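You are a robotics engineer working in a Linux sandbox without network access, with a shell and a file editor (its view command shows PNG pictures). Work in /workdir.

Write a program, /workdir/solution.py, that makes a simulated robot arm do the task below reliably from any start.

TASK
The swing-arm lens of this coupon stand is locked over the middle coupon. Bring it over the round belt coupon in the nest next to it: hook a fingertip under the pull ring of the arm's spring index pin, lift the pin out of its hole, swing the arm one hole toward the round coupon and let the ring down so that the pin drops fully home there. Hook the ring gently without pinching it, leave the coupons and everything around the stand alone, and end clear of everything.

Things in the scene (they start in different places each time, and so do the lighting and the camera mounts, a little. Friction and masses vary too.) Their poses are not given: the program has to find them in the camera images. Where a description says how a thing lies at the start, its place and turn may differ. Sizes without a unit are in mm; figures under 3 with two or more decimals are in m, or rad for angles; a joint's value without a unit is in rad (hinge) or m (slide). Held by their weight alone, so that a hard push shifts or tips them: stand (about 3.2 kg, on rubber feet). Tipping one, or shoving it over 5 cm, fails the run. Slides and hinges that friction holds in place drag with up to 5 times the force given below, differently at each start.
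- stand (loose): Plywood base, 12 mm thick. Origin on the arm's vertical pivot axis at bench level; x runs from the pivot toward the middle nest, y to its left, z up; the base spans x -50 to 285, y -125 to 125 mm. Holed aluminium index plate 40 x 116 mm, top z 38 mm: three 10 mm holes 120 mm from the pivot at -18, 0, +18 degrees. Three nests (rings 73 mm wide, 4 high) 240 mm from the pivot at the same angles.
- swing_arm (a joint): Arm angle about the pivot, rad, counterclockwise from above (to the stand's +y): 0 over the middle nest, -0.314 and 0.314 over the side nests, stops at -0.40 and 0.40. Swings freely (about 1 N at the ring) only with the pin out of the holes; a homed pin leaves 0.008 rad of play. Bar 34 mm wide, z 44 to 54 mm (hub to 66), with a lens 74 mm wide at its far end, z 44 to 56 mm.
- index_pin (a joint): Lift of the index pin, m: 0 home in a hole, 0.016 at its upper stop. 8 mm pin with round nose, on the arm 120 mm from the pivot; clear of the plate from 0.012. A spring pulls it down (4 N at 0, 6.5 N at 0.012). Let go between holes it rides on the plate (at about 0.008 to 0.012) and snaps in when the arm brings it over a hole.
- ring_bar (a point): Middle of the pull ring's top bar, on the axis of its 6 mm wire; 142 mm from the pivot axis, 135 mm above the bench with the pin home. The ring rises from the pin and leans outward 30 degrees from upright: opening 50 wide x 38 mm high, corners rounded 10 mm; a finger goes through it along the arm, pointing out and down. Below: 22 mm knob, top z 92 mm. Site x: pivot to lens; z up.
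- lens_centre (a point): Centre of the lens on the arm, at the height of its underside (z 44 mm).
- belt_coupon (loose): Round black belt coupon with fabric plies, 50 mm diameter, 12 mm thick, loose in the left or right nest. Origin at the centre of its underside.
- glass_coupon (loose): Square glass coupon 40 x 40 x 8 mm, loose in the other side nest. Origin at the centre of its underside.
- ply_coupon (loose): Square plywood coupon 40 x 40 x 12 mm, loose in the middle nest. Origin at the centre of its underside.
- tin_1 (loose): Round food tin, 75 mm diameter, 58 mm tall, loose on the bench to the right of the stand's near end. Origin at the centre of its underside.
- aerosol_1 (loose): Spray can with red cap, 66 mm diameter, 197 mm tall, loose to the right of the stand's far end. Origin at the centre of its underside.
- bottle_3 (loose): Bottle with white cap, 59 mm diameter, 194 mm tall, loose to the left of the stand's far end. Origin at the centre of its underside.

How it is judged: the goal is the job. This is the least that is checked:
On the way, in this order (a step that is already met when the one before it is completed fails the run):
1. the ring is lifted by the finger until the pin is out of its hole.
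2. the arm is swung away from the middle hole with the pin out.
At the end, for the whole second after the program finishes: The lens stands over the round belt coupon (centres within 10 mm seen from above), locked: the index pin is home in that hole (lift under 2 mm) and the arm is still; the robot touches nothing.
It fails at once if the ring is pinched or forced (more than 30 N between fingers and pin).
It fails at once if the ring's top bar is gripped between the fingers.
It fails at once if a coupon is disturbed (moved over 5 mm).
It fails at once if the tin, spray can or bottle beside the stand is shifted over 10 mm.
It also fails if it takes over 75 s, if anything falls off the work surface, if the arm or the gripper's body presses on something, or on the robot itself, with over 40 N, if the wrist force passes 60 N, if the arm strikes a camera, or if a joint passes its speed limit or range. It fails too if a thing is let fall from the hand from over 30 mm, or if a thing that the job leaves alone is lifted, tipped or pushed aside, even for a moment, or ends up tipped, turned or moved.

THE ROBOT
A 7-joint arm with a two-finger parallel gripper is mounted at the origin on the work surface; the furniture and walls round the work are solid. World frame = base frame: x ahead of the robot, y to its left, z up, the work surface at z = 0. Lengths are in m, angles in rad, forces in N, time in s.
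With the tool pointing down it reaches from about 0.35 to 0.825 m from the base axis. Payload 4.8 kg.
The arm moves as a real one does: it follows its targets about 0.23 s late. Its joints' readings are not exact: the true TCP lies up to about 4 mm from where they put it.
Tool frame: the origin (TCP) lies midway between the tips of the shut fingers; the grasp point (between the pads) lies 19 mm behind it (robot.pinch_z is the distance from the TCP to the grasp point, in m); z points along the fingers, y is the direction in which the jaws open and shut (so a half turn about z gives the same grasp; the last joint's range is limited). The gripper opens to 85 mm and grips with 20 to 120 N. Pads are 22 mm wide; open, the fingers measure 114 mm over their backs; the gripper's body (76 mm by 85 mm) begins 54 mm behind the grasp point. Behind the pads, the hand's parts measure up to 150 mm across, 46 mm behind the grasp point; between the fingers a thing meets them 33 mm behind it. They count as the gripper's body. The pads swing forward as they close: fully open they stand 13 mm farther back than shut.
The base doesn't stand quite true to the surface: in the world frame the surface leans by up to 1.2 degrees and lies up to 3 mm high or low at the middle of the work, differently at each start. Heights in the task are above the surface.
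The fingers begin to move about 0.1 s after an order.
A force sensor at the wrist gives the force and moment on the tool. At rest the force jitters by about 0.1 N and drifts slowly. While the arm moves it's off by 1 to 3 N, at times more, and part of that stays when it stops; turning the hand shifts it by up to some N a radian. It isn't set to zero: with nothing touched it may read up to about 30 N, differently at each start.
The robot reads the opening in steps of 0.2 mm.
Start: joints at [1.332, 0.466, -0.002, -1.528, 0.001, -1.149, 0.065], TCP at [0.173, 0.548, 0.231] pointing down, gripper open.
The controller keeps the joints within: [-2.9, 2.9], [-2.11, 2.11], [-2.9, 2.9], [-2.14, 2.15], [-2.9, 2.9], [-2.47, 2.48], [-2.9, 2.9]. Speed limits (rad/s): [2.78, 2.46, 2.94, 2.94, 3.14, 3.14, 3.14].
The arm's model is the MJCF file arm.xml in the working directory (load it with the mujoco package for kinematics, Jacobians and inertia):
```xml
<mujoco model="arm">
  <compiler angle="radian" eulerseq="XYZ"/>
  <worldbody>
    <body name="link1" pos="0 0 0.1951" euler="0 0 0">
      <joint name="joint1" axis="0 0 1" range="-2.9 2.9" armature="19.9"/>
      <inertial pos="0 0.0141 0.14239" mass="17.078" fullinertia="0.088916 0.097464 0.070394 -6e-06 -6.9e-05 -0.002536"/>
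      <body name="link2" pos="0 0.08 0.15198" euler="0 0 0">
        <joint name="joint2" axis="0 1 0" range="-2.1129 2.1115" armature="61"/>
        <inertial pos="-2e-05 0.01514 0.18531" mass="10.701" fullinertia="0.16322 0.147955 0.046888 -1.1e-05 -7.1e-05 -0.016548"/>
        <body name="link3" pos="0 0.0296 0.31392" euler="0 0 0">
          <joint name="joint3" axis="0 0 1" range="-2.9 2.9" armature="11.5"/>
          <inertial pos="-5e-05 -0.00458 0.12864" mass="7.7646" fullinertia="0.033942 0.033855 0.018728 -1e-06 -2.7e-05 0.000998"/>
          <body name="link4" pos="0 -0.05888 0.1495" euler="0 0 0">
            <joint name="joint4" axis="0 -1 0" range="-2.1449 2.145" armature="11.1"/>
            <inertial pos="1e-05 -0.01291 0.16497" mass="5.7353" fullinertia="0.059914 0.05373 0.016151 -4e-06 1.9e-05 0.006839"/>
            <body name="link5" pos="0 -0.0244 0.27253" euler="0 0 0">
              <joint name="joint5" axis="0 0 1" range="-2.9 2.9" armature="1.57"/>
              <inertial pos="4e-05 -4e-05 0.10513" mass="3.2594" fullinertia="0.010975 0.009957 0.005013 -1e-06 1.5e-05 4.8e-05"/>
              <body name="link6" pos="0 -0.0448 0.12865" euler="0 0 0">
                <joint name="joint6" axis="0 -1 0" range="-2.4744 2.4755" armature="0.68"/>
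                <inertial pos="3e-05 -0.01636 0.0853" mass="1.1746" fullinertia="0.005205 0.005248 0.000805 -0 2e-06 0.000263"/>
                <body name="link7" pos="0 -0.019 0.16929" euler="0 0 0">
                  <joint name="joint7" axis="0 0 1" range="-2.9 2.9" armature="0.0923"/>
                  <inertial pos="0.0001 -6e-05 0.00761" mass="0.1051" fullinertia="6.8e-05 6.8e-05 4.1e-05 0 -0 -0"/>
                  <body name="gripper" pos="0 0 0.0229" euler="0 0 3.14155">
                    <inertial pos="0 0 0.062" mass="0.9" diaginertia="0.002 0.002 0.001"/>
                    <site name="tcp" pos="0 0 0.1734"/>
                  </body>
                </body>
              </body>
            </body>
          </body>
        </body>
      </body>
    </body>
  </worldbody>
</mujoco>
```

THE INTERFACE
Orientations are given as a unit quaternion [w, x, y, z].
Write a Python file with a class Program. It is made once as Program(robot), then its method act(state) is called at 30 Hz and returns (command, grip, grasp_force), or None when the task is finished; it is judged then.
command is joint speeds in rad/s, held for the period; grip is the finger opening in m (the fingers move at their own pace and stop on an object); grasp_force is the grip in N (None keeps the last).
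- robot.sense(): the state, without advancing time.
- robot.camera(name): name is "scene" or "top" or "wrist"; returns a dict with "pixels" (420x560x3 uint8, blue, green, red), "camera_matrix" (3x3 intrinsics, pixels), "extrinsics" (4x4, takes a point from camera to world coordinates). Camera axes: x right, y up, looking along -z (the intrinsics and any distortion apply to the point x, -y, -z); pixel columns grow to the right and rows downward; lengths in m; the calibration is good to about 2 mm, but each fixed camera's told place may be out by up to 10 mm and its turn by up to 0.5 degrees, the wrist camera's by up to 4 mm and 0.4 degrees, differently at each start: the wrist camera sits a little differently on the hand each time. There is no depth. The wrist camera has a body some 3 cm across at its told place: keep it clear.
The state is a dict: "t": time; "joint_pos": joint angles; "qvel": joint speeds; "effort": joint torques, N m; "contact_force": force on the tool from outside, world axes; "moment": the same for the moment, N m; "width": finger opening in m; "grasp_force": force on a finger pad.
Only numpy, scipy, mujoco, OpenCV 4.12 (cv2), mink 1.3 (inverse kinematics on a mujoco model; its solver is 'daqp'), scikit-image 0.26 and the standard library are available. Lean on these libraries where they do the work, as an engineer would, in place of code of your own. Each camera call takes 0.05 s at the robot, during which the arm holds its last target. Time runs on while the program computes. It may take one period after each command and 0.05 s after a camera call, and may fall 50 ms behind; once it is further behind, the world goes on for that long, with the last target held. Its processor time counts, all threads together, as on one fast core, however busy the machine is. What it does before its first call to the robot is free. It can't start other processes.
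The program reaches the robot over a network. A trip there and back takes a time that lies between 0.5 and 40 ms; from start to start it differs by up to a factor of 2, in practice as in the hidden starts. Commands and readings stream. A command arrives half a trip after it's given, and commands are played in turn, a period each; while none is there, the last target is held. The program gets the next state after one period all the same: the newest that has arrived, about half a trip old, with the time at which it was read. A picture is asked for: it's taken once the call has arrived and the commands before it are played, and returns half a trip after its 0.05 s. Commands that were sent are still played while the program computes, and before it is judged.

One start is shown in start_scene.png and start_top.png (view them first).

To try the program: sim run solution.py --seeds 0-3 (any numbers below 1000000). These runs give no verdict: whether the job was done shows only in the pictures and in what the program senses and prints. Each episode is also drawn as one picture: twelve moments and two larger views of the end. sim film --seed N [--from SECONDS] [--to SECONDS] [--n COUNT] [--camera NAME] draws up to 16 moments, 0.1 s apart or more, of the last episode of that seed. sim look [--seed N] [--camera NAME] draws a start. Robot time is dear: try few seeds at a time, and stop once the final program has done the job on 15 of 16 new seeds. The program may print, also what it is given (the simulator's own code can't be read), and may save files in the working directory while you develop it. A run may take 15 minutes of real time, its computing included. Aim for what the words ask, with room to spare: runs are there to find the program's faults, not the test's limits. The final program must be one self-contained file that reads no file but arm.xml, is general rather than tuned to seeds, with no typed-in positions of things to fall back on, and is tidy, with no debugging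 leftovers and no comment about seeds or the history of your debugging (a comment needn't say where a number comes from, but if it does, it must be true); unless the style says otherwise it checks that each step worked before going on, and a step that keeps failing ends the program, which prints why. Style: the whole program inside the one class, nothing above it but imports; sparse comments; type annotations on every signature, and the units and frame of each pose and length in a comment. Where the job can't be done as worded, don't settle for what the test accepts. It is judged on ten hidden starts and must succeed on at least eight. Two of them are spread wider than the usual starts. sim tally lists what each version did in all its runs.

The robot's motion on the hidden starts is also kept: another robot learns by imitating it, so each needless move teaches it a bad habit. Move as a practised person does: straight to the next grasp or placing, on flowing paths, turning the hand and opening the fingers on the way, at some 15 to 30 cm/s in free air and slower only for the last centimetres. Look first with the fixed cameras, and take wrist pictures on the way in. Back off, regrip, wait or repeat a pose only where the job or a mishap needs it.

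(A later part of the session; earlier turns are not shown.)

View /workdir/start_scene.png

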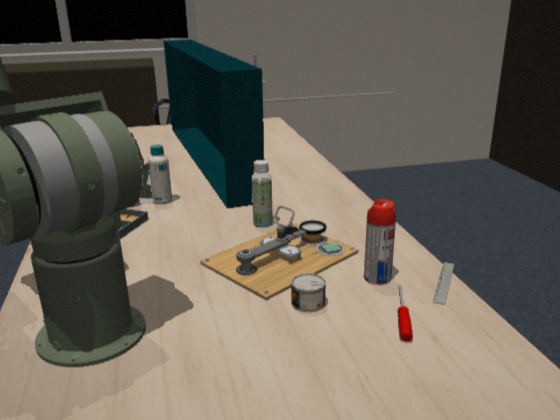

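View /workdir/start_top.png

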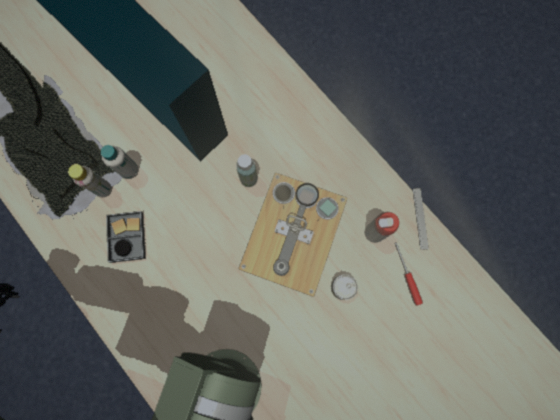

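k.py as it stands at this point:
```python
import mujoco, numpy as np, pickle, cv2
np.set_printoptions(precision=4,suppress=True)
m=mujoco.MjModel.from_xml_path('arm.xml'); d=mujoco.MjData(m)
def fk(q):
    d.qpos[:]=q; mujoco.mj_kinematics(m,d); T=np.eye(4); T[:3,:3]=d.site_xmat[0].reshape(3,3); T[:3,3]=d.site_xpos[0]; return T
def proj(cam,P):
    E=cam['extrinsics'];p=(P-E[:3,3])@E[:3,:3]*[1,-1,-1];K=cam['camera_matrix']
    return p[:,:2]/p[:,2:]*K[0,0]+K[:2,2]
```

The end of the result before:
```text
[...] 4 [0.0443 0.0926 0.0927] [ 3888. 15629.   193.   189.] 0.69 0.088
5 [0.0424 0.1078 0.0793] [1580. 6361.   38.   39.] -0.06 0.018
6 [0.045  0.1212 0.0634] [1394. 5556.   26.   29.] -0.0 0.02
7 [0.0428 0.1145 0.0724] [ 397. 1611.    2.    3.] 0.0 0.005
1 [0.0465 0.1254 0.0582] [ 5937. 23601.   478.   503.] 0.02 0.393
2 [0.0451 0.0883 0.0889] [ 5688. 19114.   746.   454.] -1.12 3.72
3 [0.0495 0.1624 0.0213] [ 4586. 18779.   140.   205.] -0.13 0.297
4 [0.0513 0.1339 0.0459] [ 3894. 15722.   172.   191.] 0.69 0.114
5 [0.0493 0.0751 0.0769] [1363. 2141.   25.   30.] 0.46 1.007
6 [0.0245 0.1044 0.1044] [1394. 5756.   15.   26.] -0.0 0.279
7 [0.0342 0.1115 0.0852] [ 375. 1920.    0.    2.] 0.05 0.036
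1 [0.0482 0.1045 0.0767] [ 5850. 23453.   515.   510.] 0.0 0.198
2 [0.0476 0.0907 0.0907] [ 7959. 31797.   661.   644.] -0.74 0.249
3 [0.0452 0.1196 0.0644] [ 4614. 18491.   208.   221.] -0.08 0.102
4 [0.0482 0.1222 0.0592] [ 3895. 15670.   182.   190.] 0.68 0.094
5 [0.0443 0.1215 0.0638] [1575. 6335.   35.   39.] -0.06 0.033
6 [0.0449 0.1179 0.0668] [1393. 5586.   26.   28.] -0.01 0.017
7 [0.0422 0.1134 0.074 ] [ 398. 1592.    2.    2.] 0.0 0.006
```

```bash
cd /workdir; python -c "
from k import *
import glob
f=sorted(glob.glob('data/h*.pkl'))
a=pickle.load(open(f[0],'rb'))['pics'];b=pickle.load(open(f[2],'rb'))['pics']
z=lambda im,x,y,w,h,k:cv2.resize(im[y:y+h,x:x+w],None,fx=k,fy=k,interpolation=cv2.INTER_CUBIC)
cv2.imwrite('m.png',np.vstack([np.hstack([z(a[5][0]['pixels'],110,125,250,220,4),z(b[5][0]['pixels'],110,140,250,220,4)]),np.hstack([z(a[2][0]['pixels'],300,220,125,110,8),z(b[1][0]['pixels'],435,260,125,110,8)])]))"
```

View /workdir/m.png

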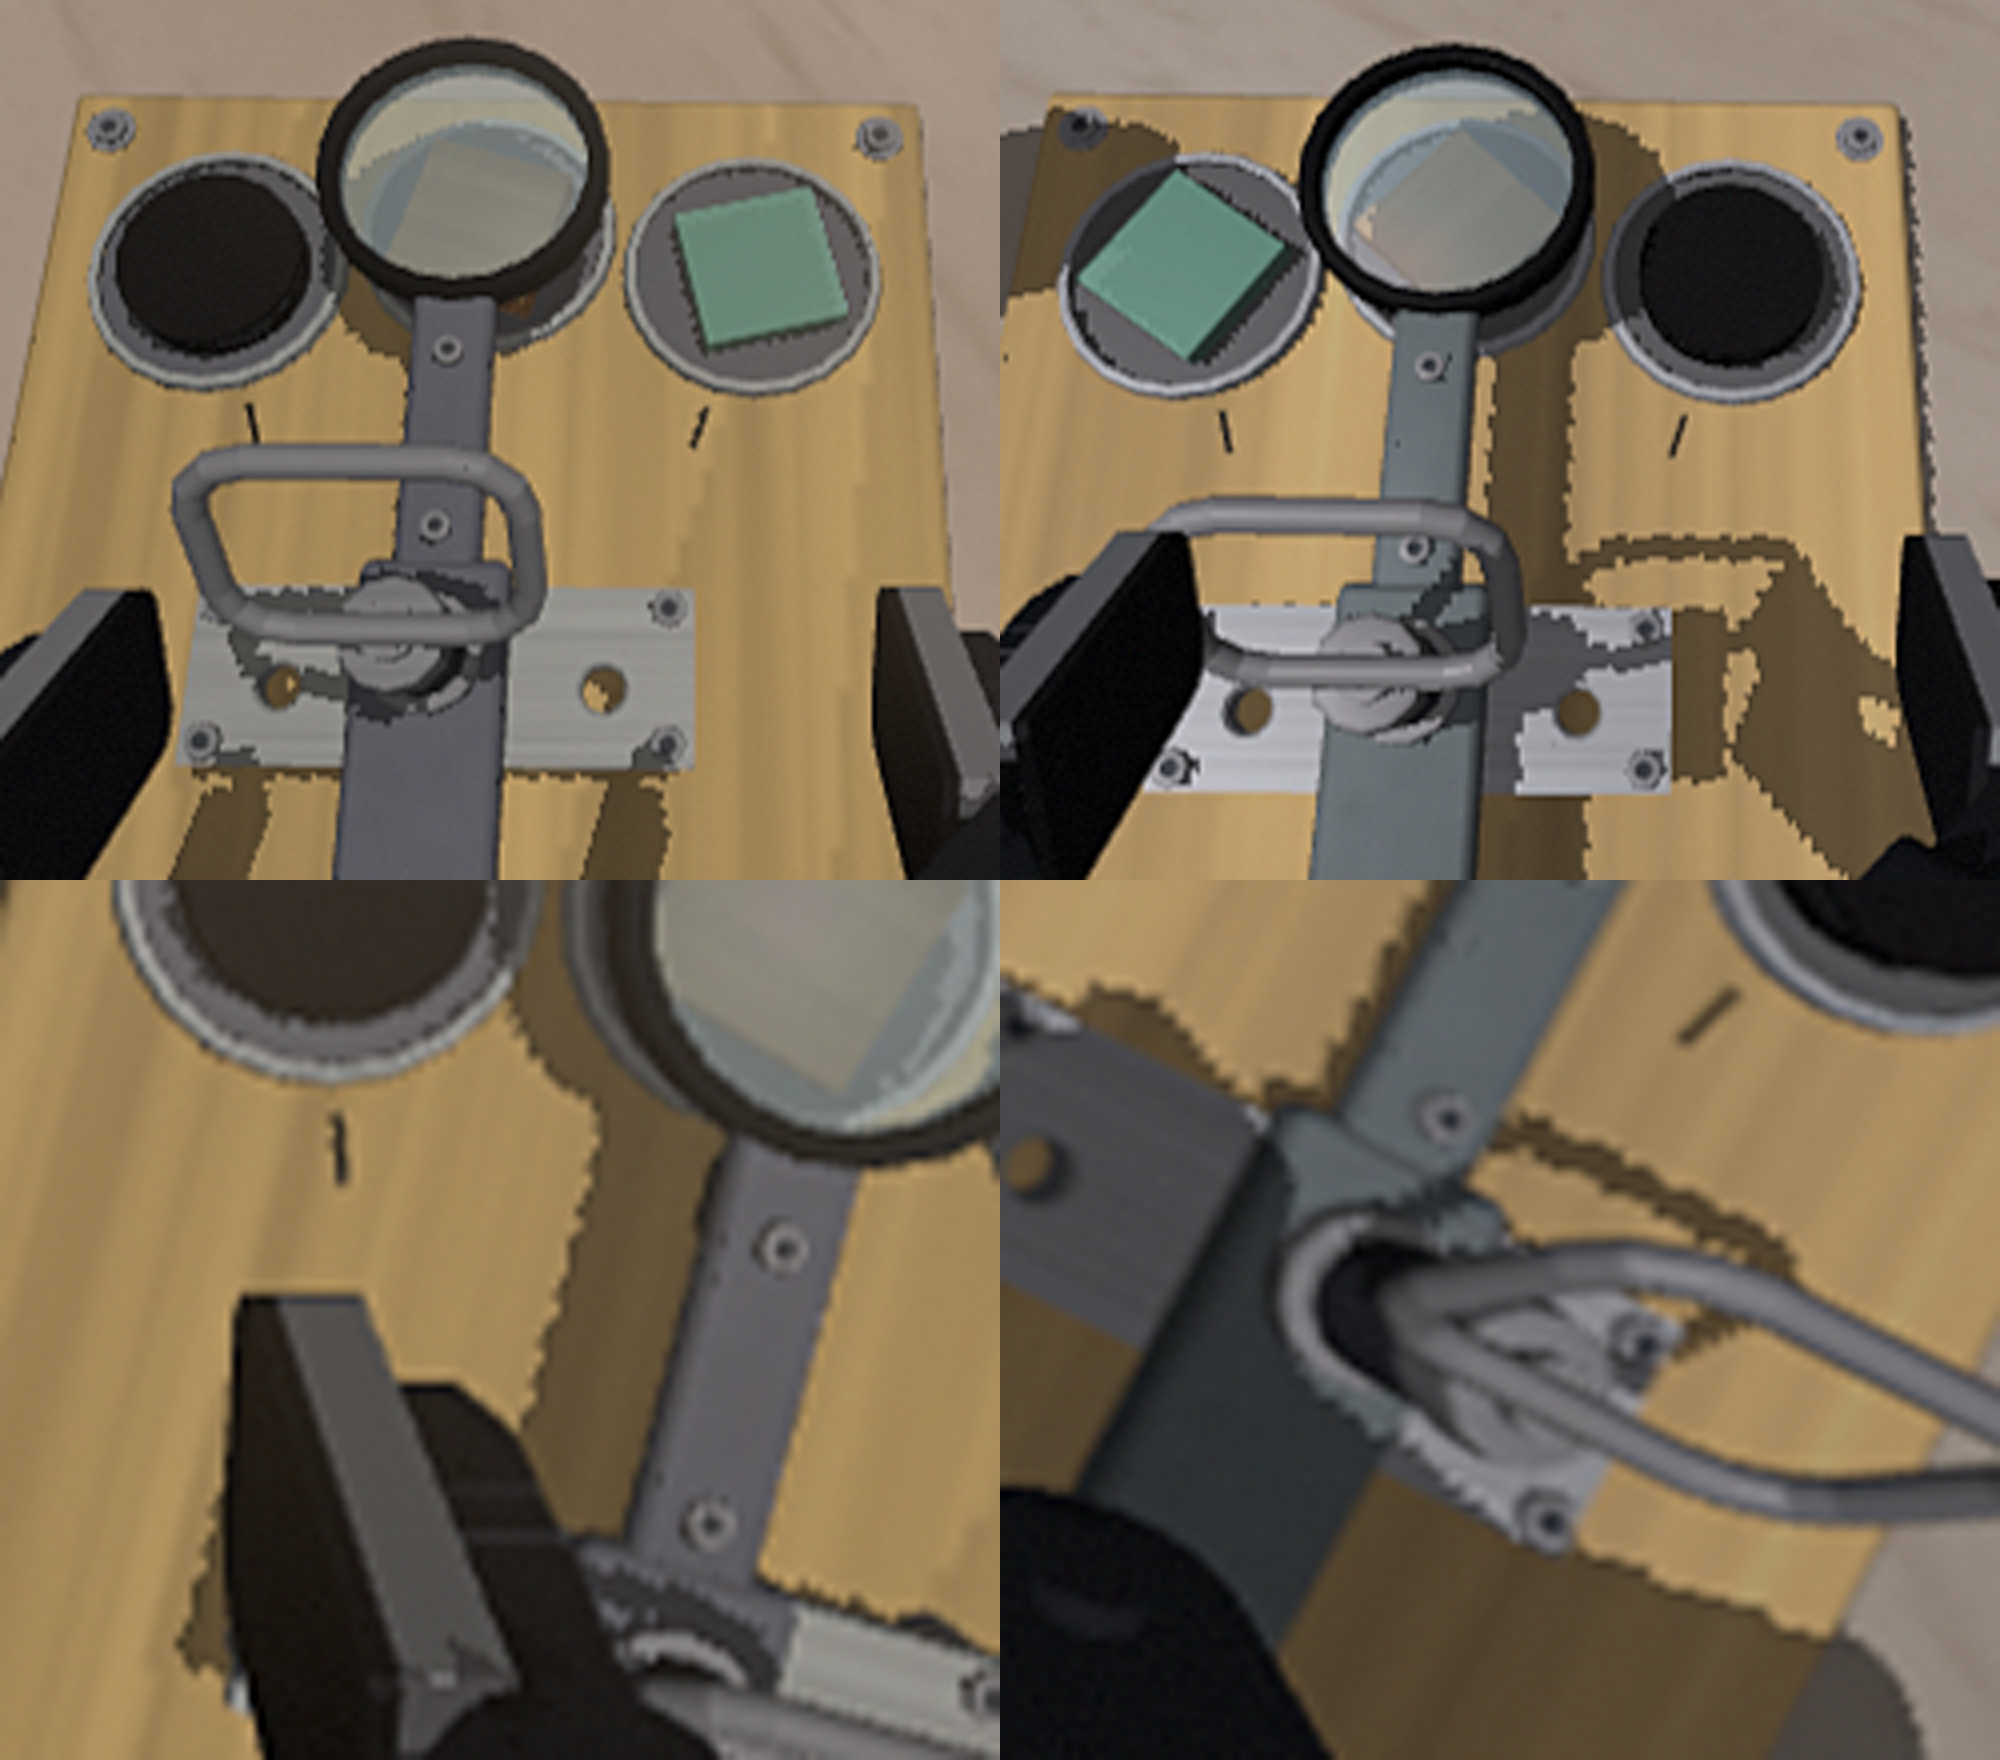

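```bash
cd /workdir; cat > vis.py <<'E'
import numpy as np, cv2
from scipy.optimize import least_squares
from scipy.spatial.transform import Rotation
def pose(p=(0,0,0),r=(0,0,0)):
    T=np.eye(4);T[:3,3]=p;T[:3,:3]=Rotation.from_rotvec(r).as_matrix();return T
def project(shot,P):
    E=shot['extrinsics'];p=(P-E[:3,3])@E[:3,:3]*[1,-1,-1];K=shot['camera_matrix']
    return p[...,:2]/p[...,2:]*np.diag(K)[:2]+K[:2,2]
def channels(shot):
    b,g,r=cv2.split(shot['pixels'].astype('f4'));v=(b+g+r)/3
    return np.stack([2.5*np.clip((np.minimum(g,r)-b)/(v+10),0,.6),.6*np.log(v+10)])
BASE,ARM,PIN=0,1,2
def edges():
    rows=[];names=[]
    def add(name,pts,n,part,ch=0,rad=0,hh=0):
        pts=np.array(pts,float);u=np.linspace(0,len(pts)-1,n+1)
        P=np.stack([np.interp(u,np.arange(len(pts)),c) for c in pts.T],1)/1000
        t=np.diff(P,axis=0);t/=np.linalg.norm(t,axis=1)[:,None]
        rows.append(np.c_[(P[1:]+P[:-1])/2,t,np.tile([rad/1000,hh/1000,part,ch],(n,1))]);names.extend([name]*n)
    def circ(x,y,z,r,a0=0,a1=2*np.pi):
        a=np.linspace(a0,a1,200);return np.c_[x+r*np.cos(a),y+r*np.sin(a),z+0*a]
    # the high side is on the right of the direction of travel
    add('baseL',[(-40,125,12),(280,125,12)],40,BASE);add('baseF',[(285,120,12),(285,-120,12)],40,BASE);add('baseR',[(280,-125,12),(-40,-125,12)],40,BASE)
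    for a in(-.314,.314): add(f'nest{a}',circ(240*np.cos(a),240*np.sin(a),14,34.5),40,BASE,0,2)
    add('plateR',[(99,-58,38),(135,-58,38)],8,BASE);add('plateF',[(137,-56,38),(137,56,38)],20,BASE);add('plateL',[(135,58,38),(99,58,38)],8,BASE);add('plateN',[(97,56,38),(97,-56,38)],20,BASE)
    add('lensO',circ(240,0,50,34,-2.7,2.7),40,ARM,1,3,3);add('lensI',circ(240,0,50,34)[::-1],40,ARM,1,3,3)
    add('neckR',[(150,-9,49),(195,-9,49)],10,ARM,0,2,3);add('neckL',[(195,9,49),(150,9,49)],10,ARM,0,2,3)
    add('barR',[(30,-15,49),(92,-15,49)],12,ARM,0,2,3);add('barL',[(92,15,49),(30,15,49)],12,ARM,0,2,3)
    ring=lambda y,d:(142-d*.5,y,135-d*.866)
    for nm,a,b,n in(('top',ring(-15,0),ring(15,0),12),('rl',ring(28,13),ring(28,31),8),('rr',ring(-28,31),ring(-28,13),8)):
        add(nm+'O',[a,b],n,PIN,0,3);add(nm+'I',[b,a],n,PIN,0,3)
    return np.vstack(rows),np.array(names)
ED,NAMES=edges()
def place(S,x):
    B=S@pose(x[:3],x[3:6]);A=B@pose(r=(0,0,x[6]));return np.array([B,A,A@pose((0,0,x[7]))])
def outline(shot,frames,E):
    F=frames[E[:,8].astype(int)];P=np.einsum('nij,nj->ni',F[:,:3,:3],E[:,:3])+F[:,:3,3];t=np.einsum('nij,nj->ni',F[:,:3,:3],E[:,3:6])
    m=np.cross(t,shot['extrinsics'][:3,3]-P);m/=np.linalg.norm(m,axis=1)[:,None]
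    P=P+m*(E[:,6]+E[:,7]*abs(m[:,2]))[:,None]
    return P,t
def fit(shot,frames,E,sigma,reach,vote=0):
    ch=channels(shot);ch=np.array([cv2.GaussianBlur(c,(0,0),.8) for c in ch]);H,W=ch.shape[1:]
    gx=np.vstack([cv2.Sobel(c,-1,1,0,scale=1/8) for c in ch]);gy=np.vstack([cv2.Sobel(c,-1,0,1,scale=1/8) for c in ch])
    x=np.zeros(len(sigma))
    def resp(uv,n):
        ok=((uv>2)&(uv<[W-3,H-3])).all(-1);u=uv[...,0].astype('f4');v=(uv[...,1]+H*E[:,9:10]).astype('f4')
        return ok*(cv2.remap(gx,u,v,cv2.INTER_LINEAR)*n[:,:1]+cv2.remap(gy,u,v,cv2.INTER_LINEAR)*n[:,1:])
    for k,r in enumerate(reach):
        P,t=outline(shot,frames(x),E);uv=project(shot,P);d=project(shot,P+1e-3*t)-uv;n=np.c_[-d[:,1],d[:,0]];n/=np.linalg.norm(n,axis=1)[:,None]
        if k==0 and vote:
            g=np.mgrid[-vote:vote+1:2,-vote:vote+1:2].reshape(2,-1).T
            uv=uv+g[np.clip(resp(uv[:,None]+g,n),0,.15).sum(0).argmax()]
        s=np.arange(-r,r+.1,.25);R=resp(uv[:,None]+s[:,None]*n[:,None],n);j=R.argmax(1);ok=(R.max(1)>.05)&(j>0)&(j<len(s)-1)
        hit=uv+s[j][:,None]*n
        f=lambda x:np.r_[((project(shot,outline(shot,frames(x),E[ok])[0])-hit[ok])*n[ok]).sum(1),.5*x/sigma]
        x=least_squares(f,x,x_scale=sigma,loss='soft_l1' if k==0 else 'cauchy',f_scale=r/5,max_nfev=5).x
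    res=np.full(len(E),np.nan);res[ok]=-f(x)[:ok.sum()]
    return x,res,project(shot,outline(shot,frames(x),E)[0]),hit
def pads():
    rows=[]
    def add(a,b,n):
        P=np.linspace(a,b,n)/1000;t=np.subtract(b,a)/np.linalg.norm(np.subtract(b,a));rows.append(np.c_[P,np.tile([*t,0,0,0,1],(n,1))])
    for s in(1,-1):
        for a,b,n in(((-11,s*42.7,-40),(-11,s*42.7,-16),12),((-9,s*42.7,-13.2),(9,s*42.7,-13.2),12),((11,s*43.4,-13.2),(11,s*48,-13.2),6)):
            add(*((a,b) if s<0 else (b,a)),n)
    return np.vstack(rows)
PADS=pads()
E
cat > t6.py <<'E'
from k import *;from vis import *
import glob,time
o=[];RES=[]
def draw(shot,res,uv,box,k):
    x,y,w,h=box;im=cv2.resize(shot['pixels'][y:y+h,x:x+w],None,fx=k,fy=k,interpolation=cv2.INTER_CUBIC)
    for p,r in zip(uv,res): cv2.circle(im,tuple(((p-[x,y]+.5)*k).astype(int)),2,(0,255,0) if abs(r)<.7 else (0,0,255) if r==r else (255,0,0),-1)
    return im
for f in sorted(glob.glob('data/h*.pkl')):
  D=pickle.load(open(f,'rb'));S=D['S'];c=D['pics'][0][0];T=fk(D['pics'][0][1]['joint_pos']);X=np.linalg.inv(c['extrinsics'])@T
  for i,(c,s0,s1,q) in enumerate(D['pics']):
    T=c['extrinsics']@X
    x,res,uv,hit=fit(c,lambda x:np.array([T@pose(x)]),PADS,np.full(3,.004),(5,3,2),12);print('  pad',x*1e3,(abs(res)<.7).mean().round(2),end=' ')
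    if i==0: pd=draw(c,res,uv,(100,260,280,90),3);print();continue
    t=time.time()
    x,res,uv,hit=fit(c,lambda x:place(S,x),ED,np.array([.02,.02,.005,.015,.015,.05,.02,.01]),(6,3,2),30)
    F=place(S,x);print(i,(F[0]@[.142,0,.135,1])[:3]*1e3,np.degrees(Rotation.from_matrix(F[0][:3,:3]).as_rotvec()).round(2),x[6:]*1e3,(abs(res)<.7).mean().round(2),round(time.time()-t,3))
    if i>2:RES.append(res)
    if i==5:o.append(np.vstack([draw(c,res,uv,(100,120,280,260),3),pd]))
RES=np.array(RES)
for n in dict.fromkeys(NAMES): print(n,np.nanmedian(RES[:,NAMES==n]).round(2),np.isfinite(RES[:,NAMES==n]).mean().round(2))
cv2.imwrite('m.png',np.hstack(o))
E
python t6.py
```

View /workdir/m.png

```text
  pad [-0.6326 -2.1424 -1.6917] 0.78 
  pad [-1.0049 -2.2867 -0.838 ] 0.75 1 [534.2516 -72.0922 130.1424] [-0.81  0.33 15.21] [-4.2008  2.8643] 0.46 0.06
  pad [-1.0777 -2.2745 -0.8505] 0.75 2 [535.6028 -70.5112 132.4106] [-0.32  0.83 15.3 ] [0.1043 3.6234] 0.52 0.048
  pad [-2.6411 -2.2081 -1.2772] 0.5 3 [536.8677 -71.0994 133.9246] [ 0.41  1.08 15.41] [ 3.5598 -5.7587] 0.59 0.042
  pad [-2.8711 -2.262  -1.0493] 0.55 4 [537.6389 -70.1126 135.0124] [ 0.26  0.92 15.48] [ 4.6572 -0.8534] 0.67 0.041
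  pad [-0.9873 -2.2536 -0.9625] 0.77 5 [539.684  -70.3706 136.8842] [ 0.2   1.07 15.57] [4.3235 1.4722] 0.58 0.053
  pad [-1.0315 -2.274  -0.9903] 0.75 6 [538.9405 -71.4488 136.3978] [ 0.36  1.12 15.5 ] [4.778  1.8802] 0.59 0.038
  pad [-1.1907  1.8831 -2.4473] 0.78 
  pad [-1.5396  1.7765 -1.8532] 0.75 1 [ 554.3128 -167.0361  136.3559] [  0.54   0.43 -16.74] [-11.1713   2.2948] 0.4 0.042
  pad [-1.5015  1.7945 -1.8711] 0.75 2 [ 554.1389 -168.9603  136.2586] [  1.19   0.49 -16.76] [ -2.1612 -22.8042] 0.56 0.037
  pad [-1.5571  1.7589 -1.8259] 0.77 3 [ 553.5307 -168.9819  136.4631] [  1.46   0.14 -16.57] [0.8893 0.8444] 0.63 0.037
  pad [-1.5658  1.7432 -1.7471] 0.75 4 [ 554.6237 -167.7479  137.5059] [  1.15   0.14 -16.45] [ 0.0819 -2.35  ] 0.62 0.038
  pad [-1.5036  1.7701 -1.6985] 0.72 5 [ 556.0329 -168.3018  138.7813] [  1.18   0.14 -16.4 ] [ 2.0494 -2.8368] 0.53 0.038
  pad [-1.5473  1.7882 -1.8972] 0.75 6 [ 555.5414 -169.0443  138.5842] [  1.18   0.   -16.37] [1.0844 1.9358] 0.54 0.04
  pad [-1.7879  0.9732 -0.2441] 0.7 
  pad [-2.1907  0.9173  0.2474] 0.75 1 [ 569.6561 -179.5277  132.9905] [  0.56   0.06 -14.69] [-15.6246   1.5262] 0.44 0.038
  pad [-2.0907  0.9034  0.437 ] 0.77 2 [ 569.9051 -180.7699  132.166 ] [  1.    -0.06 -14.58] [-6.851   2.0719] 0.59 0.038
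  pad [-2.1279  0.9343  0.4213] 0.73 3 [ 570.8169 -180.5336  131.897 ] [  1.21  -0.14 -14.48] [-5.6805  6.7454] 0.63 0.037
  pad [-2.136   0.8981  0.3848] 0.77 4 [ 572.3145 -178.7924  131.8192] [  1.03  -0.29 -14.35] [-4.8535 -2.1566] 0.61 0.039
  pad [-4.3387  1.1577  0.1295] 0.65 5 [ 574.3247 -178.7026  133.9185] [  0.95  -0.19 -14.28] [-3.8508 -2.1417] 0.57 0.035
  pad [-4.2879  1.1216  0.0564] 0.65 6 [ 574.0376 -179.3864  133.7555] [  1.08  -0.09 -14.3 ] [-3.557  -4.6575] 0.54 0.037
baseL 0.19 0.73
baseF 0.35 0.86
baseR 0.24 0.52
nest-0.314 -0.15 0.96
nest0.314 -0.13 0.95
plateR 0.3 0.91
plateF 0.09 0.53
plateL 0.49 0.83
plateN 0.69 0.61
lensO 0.09 1.0
lensI -0.72 0.77
neckR -1.08 0.86
neckL -1.16 0.91
barR -0.14 0.6
barL -0.09 0.75
topO -0.05 0.51
topI 0.1 0.32
rlO -0.12 0.16
rlI -0.23 0.31
rrO 0.05 0.34
rrI -0.33 0.22
```

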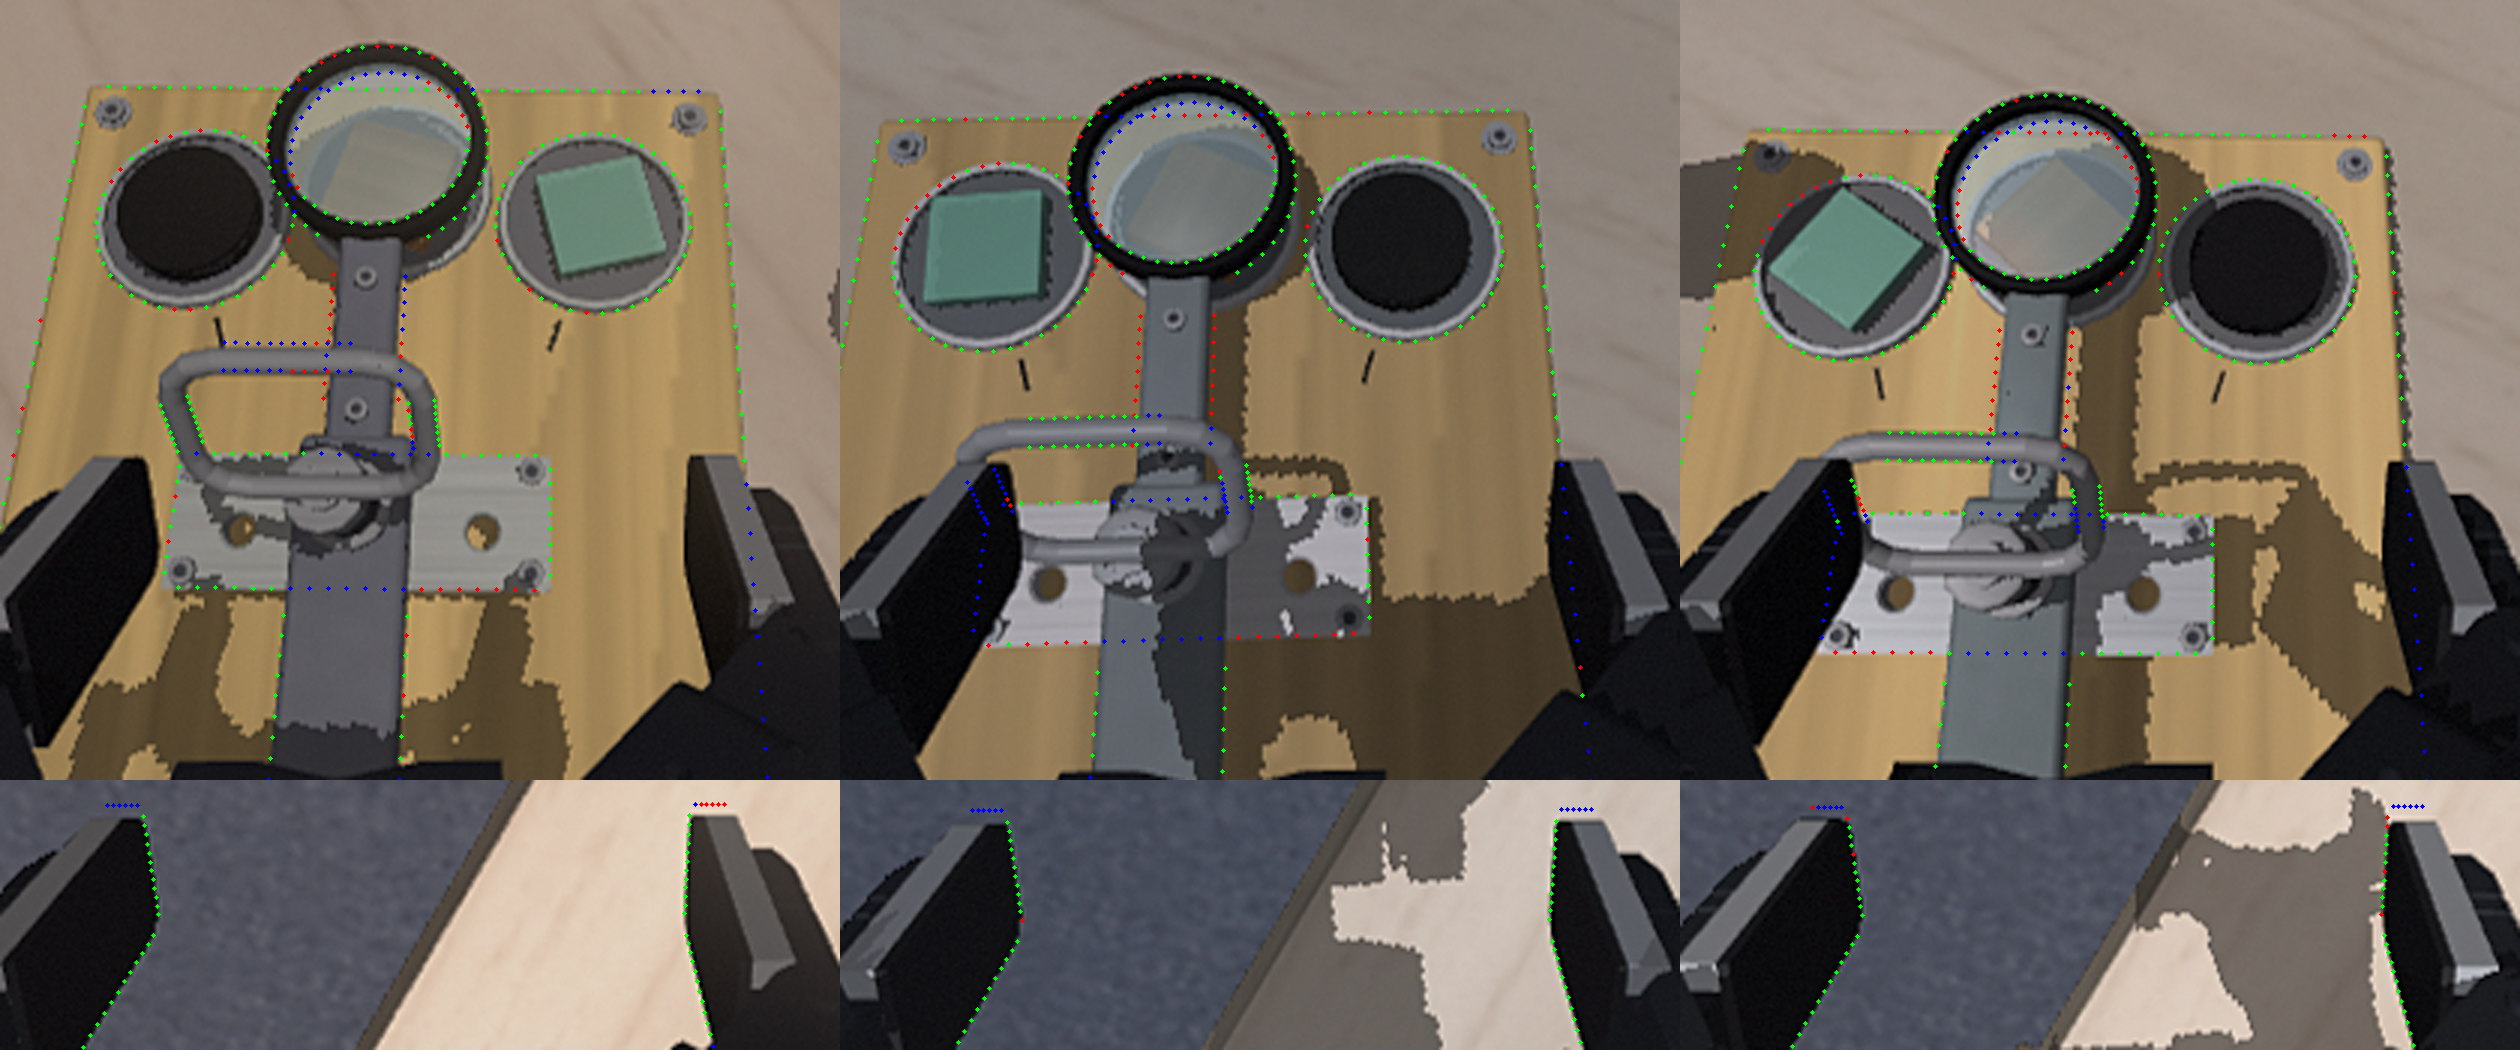

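```bash
cd /workdir; cat > t7.py <<'E'
from k import *;from vis import *
import vis,glob,sys
P0=dict(nestz=14,nestr=34.5,platex=116.5,platehh=0,lensr=34,lenshh=3,lensz=50,inr=34.5,inz=52,inhh=1,neck=8,neckz=49,neckhh=3,bar=15,barhh=3,bgrow=0,ringw=28,ringx=142,wire=3,k1=0,f=0,plategrow=0)
def edges(g):
    rows=[];names=[]
    def add(name,pts,n,part,ch=0,rad=0,hh=0):
        pts=np.array(pts,float);u=np.linspace(0,len(pts)-1,n+1)
        P=np.stack([np.interp(u,np.arange(len(pts)),c) for c in pts.T],1)/1000
        t=np.diff(P,axis=0);t/=np.linalg.norm(t,axis=1)[:,None]
        rows.append(np.c_[(P[1:]+P[:-1])/2,t,np.tile([rad/1000,hh/1000,part,ch],(n,1))]);names.extend([name]*n)
    def circ(x,y,z,r,a0=0,a1=2*np.pi):
        a=np.linspace(a0,a1,200);return np.c_[x+r*np.cos(a),y+r*np.sin(a),z+0*a]
    b=g['bgrow']
    add('baseL',[(-40,125,12),(280,125,12)],40,BASE,0,b);add('baseF',[(285,120,12),(285,-120,12)],40,BASE,0,b);add('baseR',[(280,-125,12),(-40,-125,12)],40,BASE,0,b)
    for a in(-.314,.314): add(f'nest{a}',circ(240*np.cos(a),240*np.sin(a),g['nestz'],g['nestr']),40,BASE,0,2)
    x=g['platex'];h=g['platehh'];z=38-h;r=g['plategrow']
    add('plateR',[(99,-58,z),(135,-58,z)],8,BASE,0,r,h);add('plateF',[(x+20,-56,z),(x+20,56,z)],20,BASE,0,r,h);add('plateL',[(135,58,z),(99,58,z)],8,BASE,0,r,h);add('plateN',[(x-20,56,z),(x-20,-56,z)],20,BASE,0,r,h)
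    add('lensO',circ(240,0,g['lensz'],g['lensr'],-2.7,2.7),40,ARM,1,3,g['lenshh']);add('lensI',circ(240,0,g['inz'],g['inr'])[::-1],40,ARM,1,3,g['inhh'])
    w=g['neck'];z=g['neckz'];add('neckR',[(150,-w,z),(195,-w,z)],10,ARM,0,2,g['neckhh']);add('neckL',[(195,w,z),(150,w,z)],10,ARM,0,2,g['neckhh'])
    w=g['bar'];add('barR',[(30,-w,49),(92,-w,49)],12,ARM,0,2,g['barhh']);add('barL',[(92,w,49),(30,w,49)],12,ARM,0,2,g['barhh'])
    ring=lambda y,d:(g['ringx']-d*.5,y,135-d*.866);w=g['ringw']
    for nm,a,b,n in(('top',ring(-15,0),ring(15,0),12),('rl',ring(w,13),ring(w,31),8),('rr',ring(-w,31),ring(-w,13),8)):
        add(nm+'O',[a,b],n,PIN,0,g['wire']);add(nm+'I',[b,a],n,PIN,0,g['wire'])
    return np.vstack(rows),np.array(names)
G=dict(P0)
def proj2(shot,P):
    E=shot['extrinsics'];p=(P-E[:3,3])@E[:3,:3]*[1,-1,-1];K=shot['camera_matrix'];u=p[:,:2]/p[:,2:]
    return u*(1+G['k1']*.01*np.minimum((u*u).sum(1),2))[:,None]*(K[0,0]+G['f'])+K[:2,2]
vis.project=proj2
shots=[]
for k,f in enumerate(sorted(glob.glob('data/h*.pkl'))):
  D=pickle.load(open(f,'rb'))
  for c,*_ in D['pics'][1:]: shots.append([c,D['S'],k])
fixed=sys.argv[1:];free=[k for k in P0 if k not in fixed]
for it in range(3):
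    E,N=edges(G);obs=[]
    for s in shots:
        c,S,k=s;x,res,uv,hit=fit(c,lambda x:place(S,x),E,np.array([.02,.02,.005,.015,.015,.05,.005,1e-5]),(6,3,3),30 if it==0 else 0)
        s[1]=place(S,x)[0];P,t=outline(c,place(s[1],np.zeros(8)),E);dd=proj2(c,P+1e-3*t)-proj2(c,P);n=np.c_[-dd[:,1],dd[:,0]];n/=np.linalg.norm(n,axis=1)[:,None]
        obs.append((np.isfinite(res),hit,n))
    def F(v):
        G.update(zip(free,v));E,_=edges(G);w=v[len(free):];out=[(v[:len(free)]-[P0[k] for k in free])*.1]
        for i,((c,S,k),(ok,hit,n)) in enumerate(zip(shots,obs)):
            x=np.r_[w[3+6*i:9+6*i],w[k],0]*1e-3;out.append(((proj2(c,outline(c,place(S,x),E[ok])[0])-hit[ok])*n[ok]).sum(1))
        return np.concatenate(out)
    r=least_squares(F,np.r_[[G[k] for k in free],np.zeros(3+6*len(shots))],loss='cauchy',f_scale=.4,max_nfev=12,x_scale='jac');F(r.x)
    print(r.cost,np.median(abs(r.fun)),{k:round(float(v),2) for k,v in G.items()},r.x[len(free):][:3])
for i,(c,S,k) in enumerate(shots):
    B=place(S,np.r_[r.x[len(free)+3+6*i:][:6]*1e-3,0,0])[0];print(k,(B@[.142,0,.135,1])[:3]*1e3,np.degrees(Rotation.from_matrix(B[:3,:3]).as_rotvec()).round(2))
E
export OMP_NUM_THREADS=1; python t7.py > a.txt & python t7.py k1 f > b.txt; wait; cat a.txt b.txt
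```

```text
189.25154818325336 0.19863290810946976 {'nestz': 15.51, 'nestr': 34.1, 'platex': 117.13, 'platehh': 2.32, 'lensr': 33.7, 'lenshh': 3.12, 'lensz': 51.7, 'inr': 34.66, 'inz': 53.8, 'inhh': 1.92, 'neck': 7.9, 'neckz': 50.71, 'neckhh': 1.11, 'bar': 14.82, 'barhh': 3.52, 'bgrow': 0.52, 'ringw': 28.26, 'ringx': 142.06, 'wire': 2.91, 'k1': 0.52, 'f': 0.1, 'plategrow': 0.37} [ 4.6683  1.3752 -4.3413]
195.63032369549413 0.2326260470221735 {'nestz': 15.49, 'nestr': 34.11, 'platex': 117.25, 'platehh': 2.66, 'lensr': 33.67, 'lenshh': 3.11, 'lensz': 51.59, 'inr': 34.64, 'inz': 53.61, 'inhh': 1.94, 'neck': 7.89, 'neckz': 50.52, 'neckhh': 1.08, 'bar': 14.81, 'barhh': 3.22, 'bgrow': 0.52, 'ringw': 28.04, 'ringx': 142.39, 'wire': 2.9, 'k1': 0.14, 'f': -3.89, 'plategrow': 0.3} [ 4.8625  1.5707 -4.3163]
195.07962413571914 0.23327679191557887 {'nestz': 15.51, 'nestr': 34.1, 'platex': 117.26, 'platehh': 2.57, 'lensr': 33.67, 'lenshh': 3.12, 'lensz': 51.59, 'inr': 34.65, 'inz': 53.64, 'inhh': 1.98, 'neck': 7.9, 'neckz': 50.56, 'neckhh': 1.04, 'bar': 14.82, 'barhh': 3.19, 'bgrow': 0.51, 'ringw': 28.05, 'ringx': 142.39, 'wire': 2.91, 'k1': 0.19, 'f': -3.89, 'plategrow': 0.3} [ 4.9179  1.4825 -4.2614]
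0 [536.0137 -72.347  140.6521] [ 0.52  1.2  15.45]
0 [536.0776 -71.889  140.4934] [ 0.46  1.06 15.39]
0 [535.9769 -71.9399 140.3421] [ 0.62  0.88 15.43]
0 [536.6559 -71.1166 140.5699] [ 0.4   0.91 15.46]
0 [537.8674 -71.3444 140.6944] [ 0.39  0.91 15.48]
0 [537.2378 -72.3256 140.4078] [ 0.36  0.95 15.47]
1 [ 553.5698 -169.0892  142.0293] [  1.28   0.45 -16.68]
1 [ 553.4686 -168.8653  143.2008] [  1.45   0.41 -16.67]
1 [ 553.0677 -168.6927  142.8364] [  1.43   0.14 -16.56]
1 [ 553.3238 -168.1695  143.1534] [  1.28   0.17 -16.49]
1 [ 553.9279 -168.066   143.084 ] [  1.26  -0.04 -16.42]
1 [ 554.1544 -169.0924  143.1313] [  1.25   0.1  -16.42]
2 [ 569.1929 -179.8232  139.1393] [  0.8    0.05 -14.83]
2 [ 569.4774 -180.8758  139.0659] [  1.25  -0.05 -14.52]
2 [ 569.9293 -180.4902  138.484 ] [  1.28  -0.21 -14.45]
2 [ 570.8505 -179.3096  137.5689] [  1.19  -0.29 -14.35]
2 [ 572.3647 -178.6953  137.8035] [  1.14  -0.32 -14.34]
2 [ 572.1348 -179.2992  138.3125] [  1.07  -0.21 -14.31]
190.95543574414114 0.20131528765697168 {'nestz': 15.52, 'nestr': 34.11, 'platex': 117.15, 'platehh': 2.41, 'lensr': 33.68, 'lenshh': 3.16, 'lensz': 51.75, 'inr': 34.65, 'inz': 53.86, 'inhh': 1.9, 'neck': 7.9, 'neckz': 50.67, 'neckhh': 1.15, 'bar': 14.83, 'barhh': 3.48, 'bgrow': 0.48, 'ringw': 28.27, 'ringx': 142.07, 'wire': 2.92, 'k1': 0.0, 'f': 0.0, 'plategrow': 0.38} [ 4.4648  1.179  -4.4831]
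197.78981254387563 0.23427343582452542 {'nestz': 15.23, 'nestr': 34.09, 'platex': 117.18, 'platehh': 2.95, 'lensr': 33.64, 'lenshh': 3.32, 'lensz': 51.4, 'inr': 34.64, 'inz': 53.53, 'inhh': 1.93, 'neck': 7.89, 'neckz': 50.29, 'neckhh': 1.1, 'bar': 14.89, 'barhh': 2.7, 'bgrow': 0.62, 'ringw': 28.18, 'ringx': 142.11, 'wire': 2.92, 'k1': 0.0, 'f': 0.0, 'plategrow': 0.34} [ 4.6564  1.2301 -4.447 ]
197.97977308959938 0.23817297280174948 {'nestz': 15.21, 'nestr': 34.09, 'platex': 117.18, 'platehh': 2.98, 'lensr': 33.65, 'lenshh': 3.27, 'lensz': 51.41, 'inr': 34.63, 'inz': 53.49, 'inhh': 1.86, 'neck': 7.89, 'neckz': 50.2, 'neckhh': 1.13, 'bar': 14.91, 'barhh': 2.52, 'bgrow': 0.63, 'ringw': 28.19, 'ringx': 142.1, 'wire': 2.91, 'k1': 0.0, 'f': 0.0, 'plategrow': 0.32} [ 4.7152  1.316  -4.3846]
0 [535.7777 -72.1338 137.025 ] [ 0.57  1.27 15.45]
0 [536.0508 -71.5745 136.4178] [ 0.5  1.1 15.4]
0 [536.3224 -71.5359 135.7287] [ 0.61  0.94 15.43]
0 [537.5737 -70.4659 136.1346] [ 0.37  0.96 15.46]
0 [539.1129 -70.6979 137.3438] [ 0.28  0.96 15.45]
0 [538.3763 -71.5407 136.7547] [ 0.34  0.97 15.48]
1 [ 553.5653 -169.7293  138.1869] [  1.58   0.58 -16.57]
1 [ 553.6619 -168.8491  139.1607] [  1.53   0.49 -16.67]
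1 [ 553.5701 -168.7106  138.2785] [  1.47   0.24 -16.56]
1 [ 554.4408 -167.9827  138.8471] [  1.24   0.19 -16.5 ]
1 [ 555.1784 -168.265   139.7908] [  1.2    0.01 -16.44]
1 [ 555.405  -169.07    139.4668] [  1.24   0.09 -16.41]
2 [ 569.2224 -180.9234  134.8647] [  1.21   0.12 -14.56]
2 [ 569.8052 -180.7718  135.0098] [  1.34   0.04 -14.51]
2 [ 570.5323 -180.4129  133.8101] [  1.29  -0.15 -14.45]
2 [ 572.0453 -179.1234  133.1547] [  1.18  -0.27 -14.36]
2 [ 573.6939 -178.8168  134.4575] [  1.08  -0.29 -14.37]
2 [ 573.4407 -179.1625  134.6749] [  1.05  -0.22 -14.31]
```

```bash
cd /workdir; cat > t8.py <<'E'
from k import *;from vis import *
import glob
def pads(w0,w1):
    rows=[]
    def add(a,b,n):
        P=np.linspace(a,b,n)/1000;t=np.subtract(b,a)/np.linalg.norm(np.subtract(b,a));rows.append(np.c_[P,np.tile([*t,0,0,0,1],(n,1))])
    w=lambda z:w0+(w1-w0)*(-13.2-z)/37.5
    for s in(1,-1):
        for a,b,n in(((-w(-40),s*42.7,-40),(-w(-16),s*42.7,-16),12),((-8,s*42.7,-13.2),(8,s*42.7,-13.2),12),((w0,s*43.2,-13.2),(w0,s*45,-13.2),6),((w(-16),s*45,-16),(w(-46),s*45,-46),0)):
            if n:add(*((a,b) if s<0 else (b,a)),n)
    return np.vstack(rows)
Ds=[pickle.load(open(f,'rb')) for f in sorted(glob.glob('data/h*.pkl'))]
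for w0 in(9,9.5,10,10.5):
 for w1 in (9,10,11,12):
  E=pads(w0,w1);R=[];X_=[]
  for D in Ds:
    c=D['pics'][0][0];T=fk(D['pics'][0][1]['joint_pos']);X=np.linalg.inv(c['extrinsics'])@T
    for i in(0,1,2):
      c=D['pics'][i][0];T=c['extrinsics']@X
      x,res,uv,hit=fit(c,lambda x:np.array([T@pose(x)]),E,np.full(3,.004),(5,3,2),12);R.append(res)
      if i<2:X_.append(x)
  print(w0,w1,np.minimum(np.nan_to_num(abs(np.array(R)),nan=1),1).mean().round(3),(np.array(X_)*1e3).round(1).tolist())
c=Ds[0]['pics'][0][0]['pixels'];cv2.imwrite('m.png',cv2.resize((255*(c[262:375,80:170]/255)**.5).astype('u1'),None,fx=10,fy=10,interpolation=cv2.INTER_CUBIC))
E
python t8.py
```

View /workdir/m.png

```text
9 9 0.445 [[-2.7, -2.1, -1.6], [-1.5, -2.4, -0.5], [-1.8, 1.6, -1.9], [-2.1, 1.6, -1.4], [-3.5, 1.0, 0.0], [-4.0, 0.9, 0.6]]
9 10 0.43 [[-2.1, -2.1, -1.4], [-1.6, -2.3, -0.5], [-1.7, 1.7, -2.0], [-2.2, 1.6, -1.3], [-3.1, 1.1, 0.1], [-3.1, 0.9, 0.9]]
9 11 0.396 [[-1.5, -2.2, -1.3], [-1.7, -2.3, -0.4], [-1.8, 1.8, -2.0], [-2.1, 1.7, -1.3], [-2.9, 1.0, -0.1], [-2.9, 0.9, 0.7]]
9 12 0.368 [[-1.0, -2.1, -1.5], [-1.4, -2.3, -0.7], [-1.7, 1.8, -2.1], [-2.0, 1.7, -1.4], [-2.8, 1.0, -0.2], [-2.8, 0.9, 0.6]]
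9.5 9 0.384 [[-2.1, -2.1, -1.3], [-2.0, -2.3, -0.6], [-2.1, 1.8, -2.1], [-2.7, 1.7, -1.3], [-3.4, 1.0, -0.1], [-3.5, 1.0, 0.7]]
9.5 10 0.312 [[-1.7, -2.2, -1.3], [-2.0, -2.3, -0.6], [-2.2, 1.8, -2.1], [-2.6, 1.7, -1.4], [-3.2, 1.0, -0.3], [-3.3, 0.9, 0.6]]
9.5 11 0.306 [[-1.4, -2.1, -1.5], [-1.8, -2.3, -0.8], [-2.0, 1.8, -2.2], [-2.3, 1.8, -1.7], [-2.8, 1.0, -0.2], [-3.1, 0.9, 0.4]]
9.5 12 0.333 [[-1.3, -2.1, -1.6], [-1.6, -2.2, -0.9], [-1.8, 1.8, -2.3], [-2.1, 1.7, -1.8], [-2.6, 1.0, -0.3], [-2.9, 1.0, 0.2]]
10 9 0.306 [[-1.9, -2.2, -1.5], [-2.3, -2.2, -0.7], [-2.5, 1.8, -2.2], [-2.7, 1.8, -1.8], [-3.2, 1.0, -0.3], [-3.6, 0.9, 0.4]]
10 10 0.29 [[-1.7, -2.1, -1.6], [-2.1, -2.3, -0.9], [-2.2, 1.8, -2.3], [-2.6, 1.8, -1.8], [-2.9, 1.0, -0.3], [-3.4, 0.9, 0.1]]
10 11 0.344 [[-1.5, -2.2, -1.7], [-1.8, -2.3, -1.1], [-2.0, 1.8, -2.5], [-2.4, 1.7, -1.9], [-2.5, 1.0, -0.3], [-3.2, 1.0, -0.1]]
10 12 0.419 [[-1.4, -2.1, -1.8], [-1.8, -2.3, -1.1], [-2.0, 1.8, -2.6], [-2.3, 1.7, -2.0], [-2.5, 1.0, -0.4], [-3.3, 1.0, 0.1]]
10.5 9 0.362 [[-2.0, -2.1, -1.8], [-2.4, -2.2, -1.0], [-2.5, 1.8, -2.5], [-2.9, 1.8, -1.9], [-3.1, 1.0, -0.3], [-3.7, 0.9, -0.0]]
10.5 10 0.424 [[-1.8, -2.1, -2.0], [-2.1, -2.3, -1.2], [-2.3, 1.8, -2.7], [-2.6, 1.7, -2.1], [-2.7, 1.0, -0.3], [-3.7, 1.0, -0.0]]
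10.5 11 0.466 [[-1.1, -2.1, -1.7], [-2.3, -2.2, -1.1], [-2.2, 1.8, -2.7], [-2.0, 1.7, -1.9], [-2.2, 1.0, -0.3], [-3.8, 1.0, 0.0]]
10.5 12 0.483 [[-1.9, -2.1, -1.9], [-2.3, -2.2, -1.1], [-1.0, 1.9, -2.3], [-1.4, 1.7, -1.7], [-2.9, 1.1, -0.5], [-3.8, 1.1, 0.1]]
```

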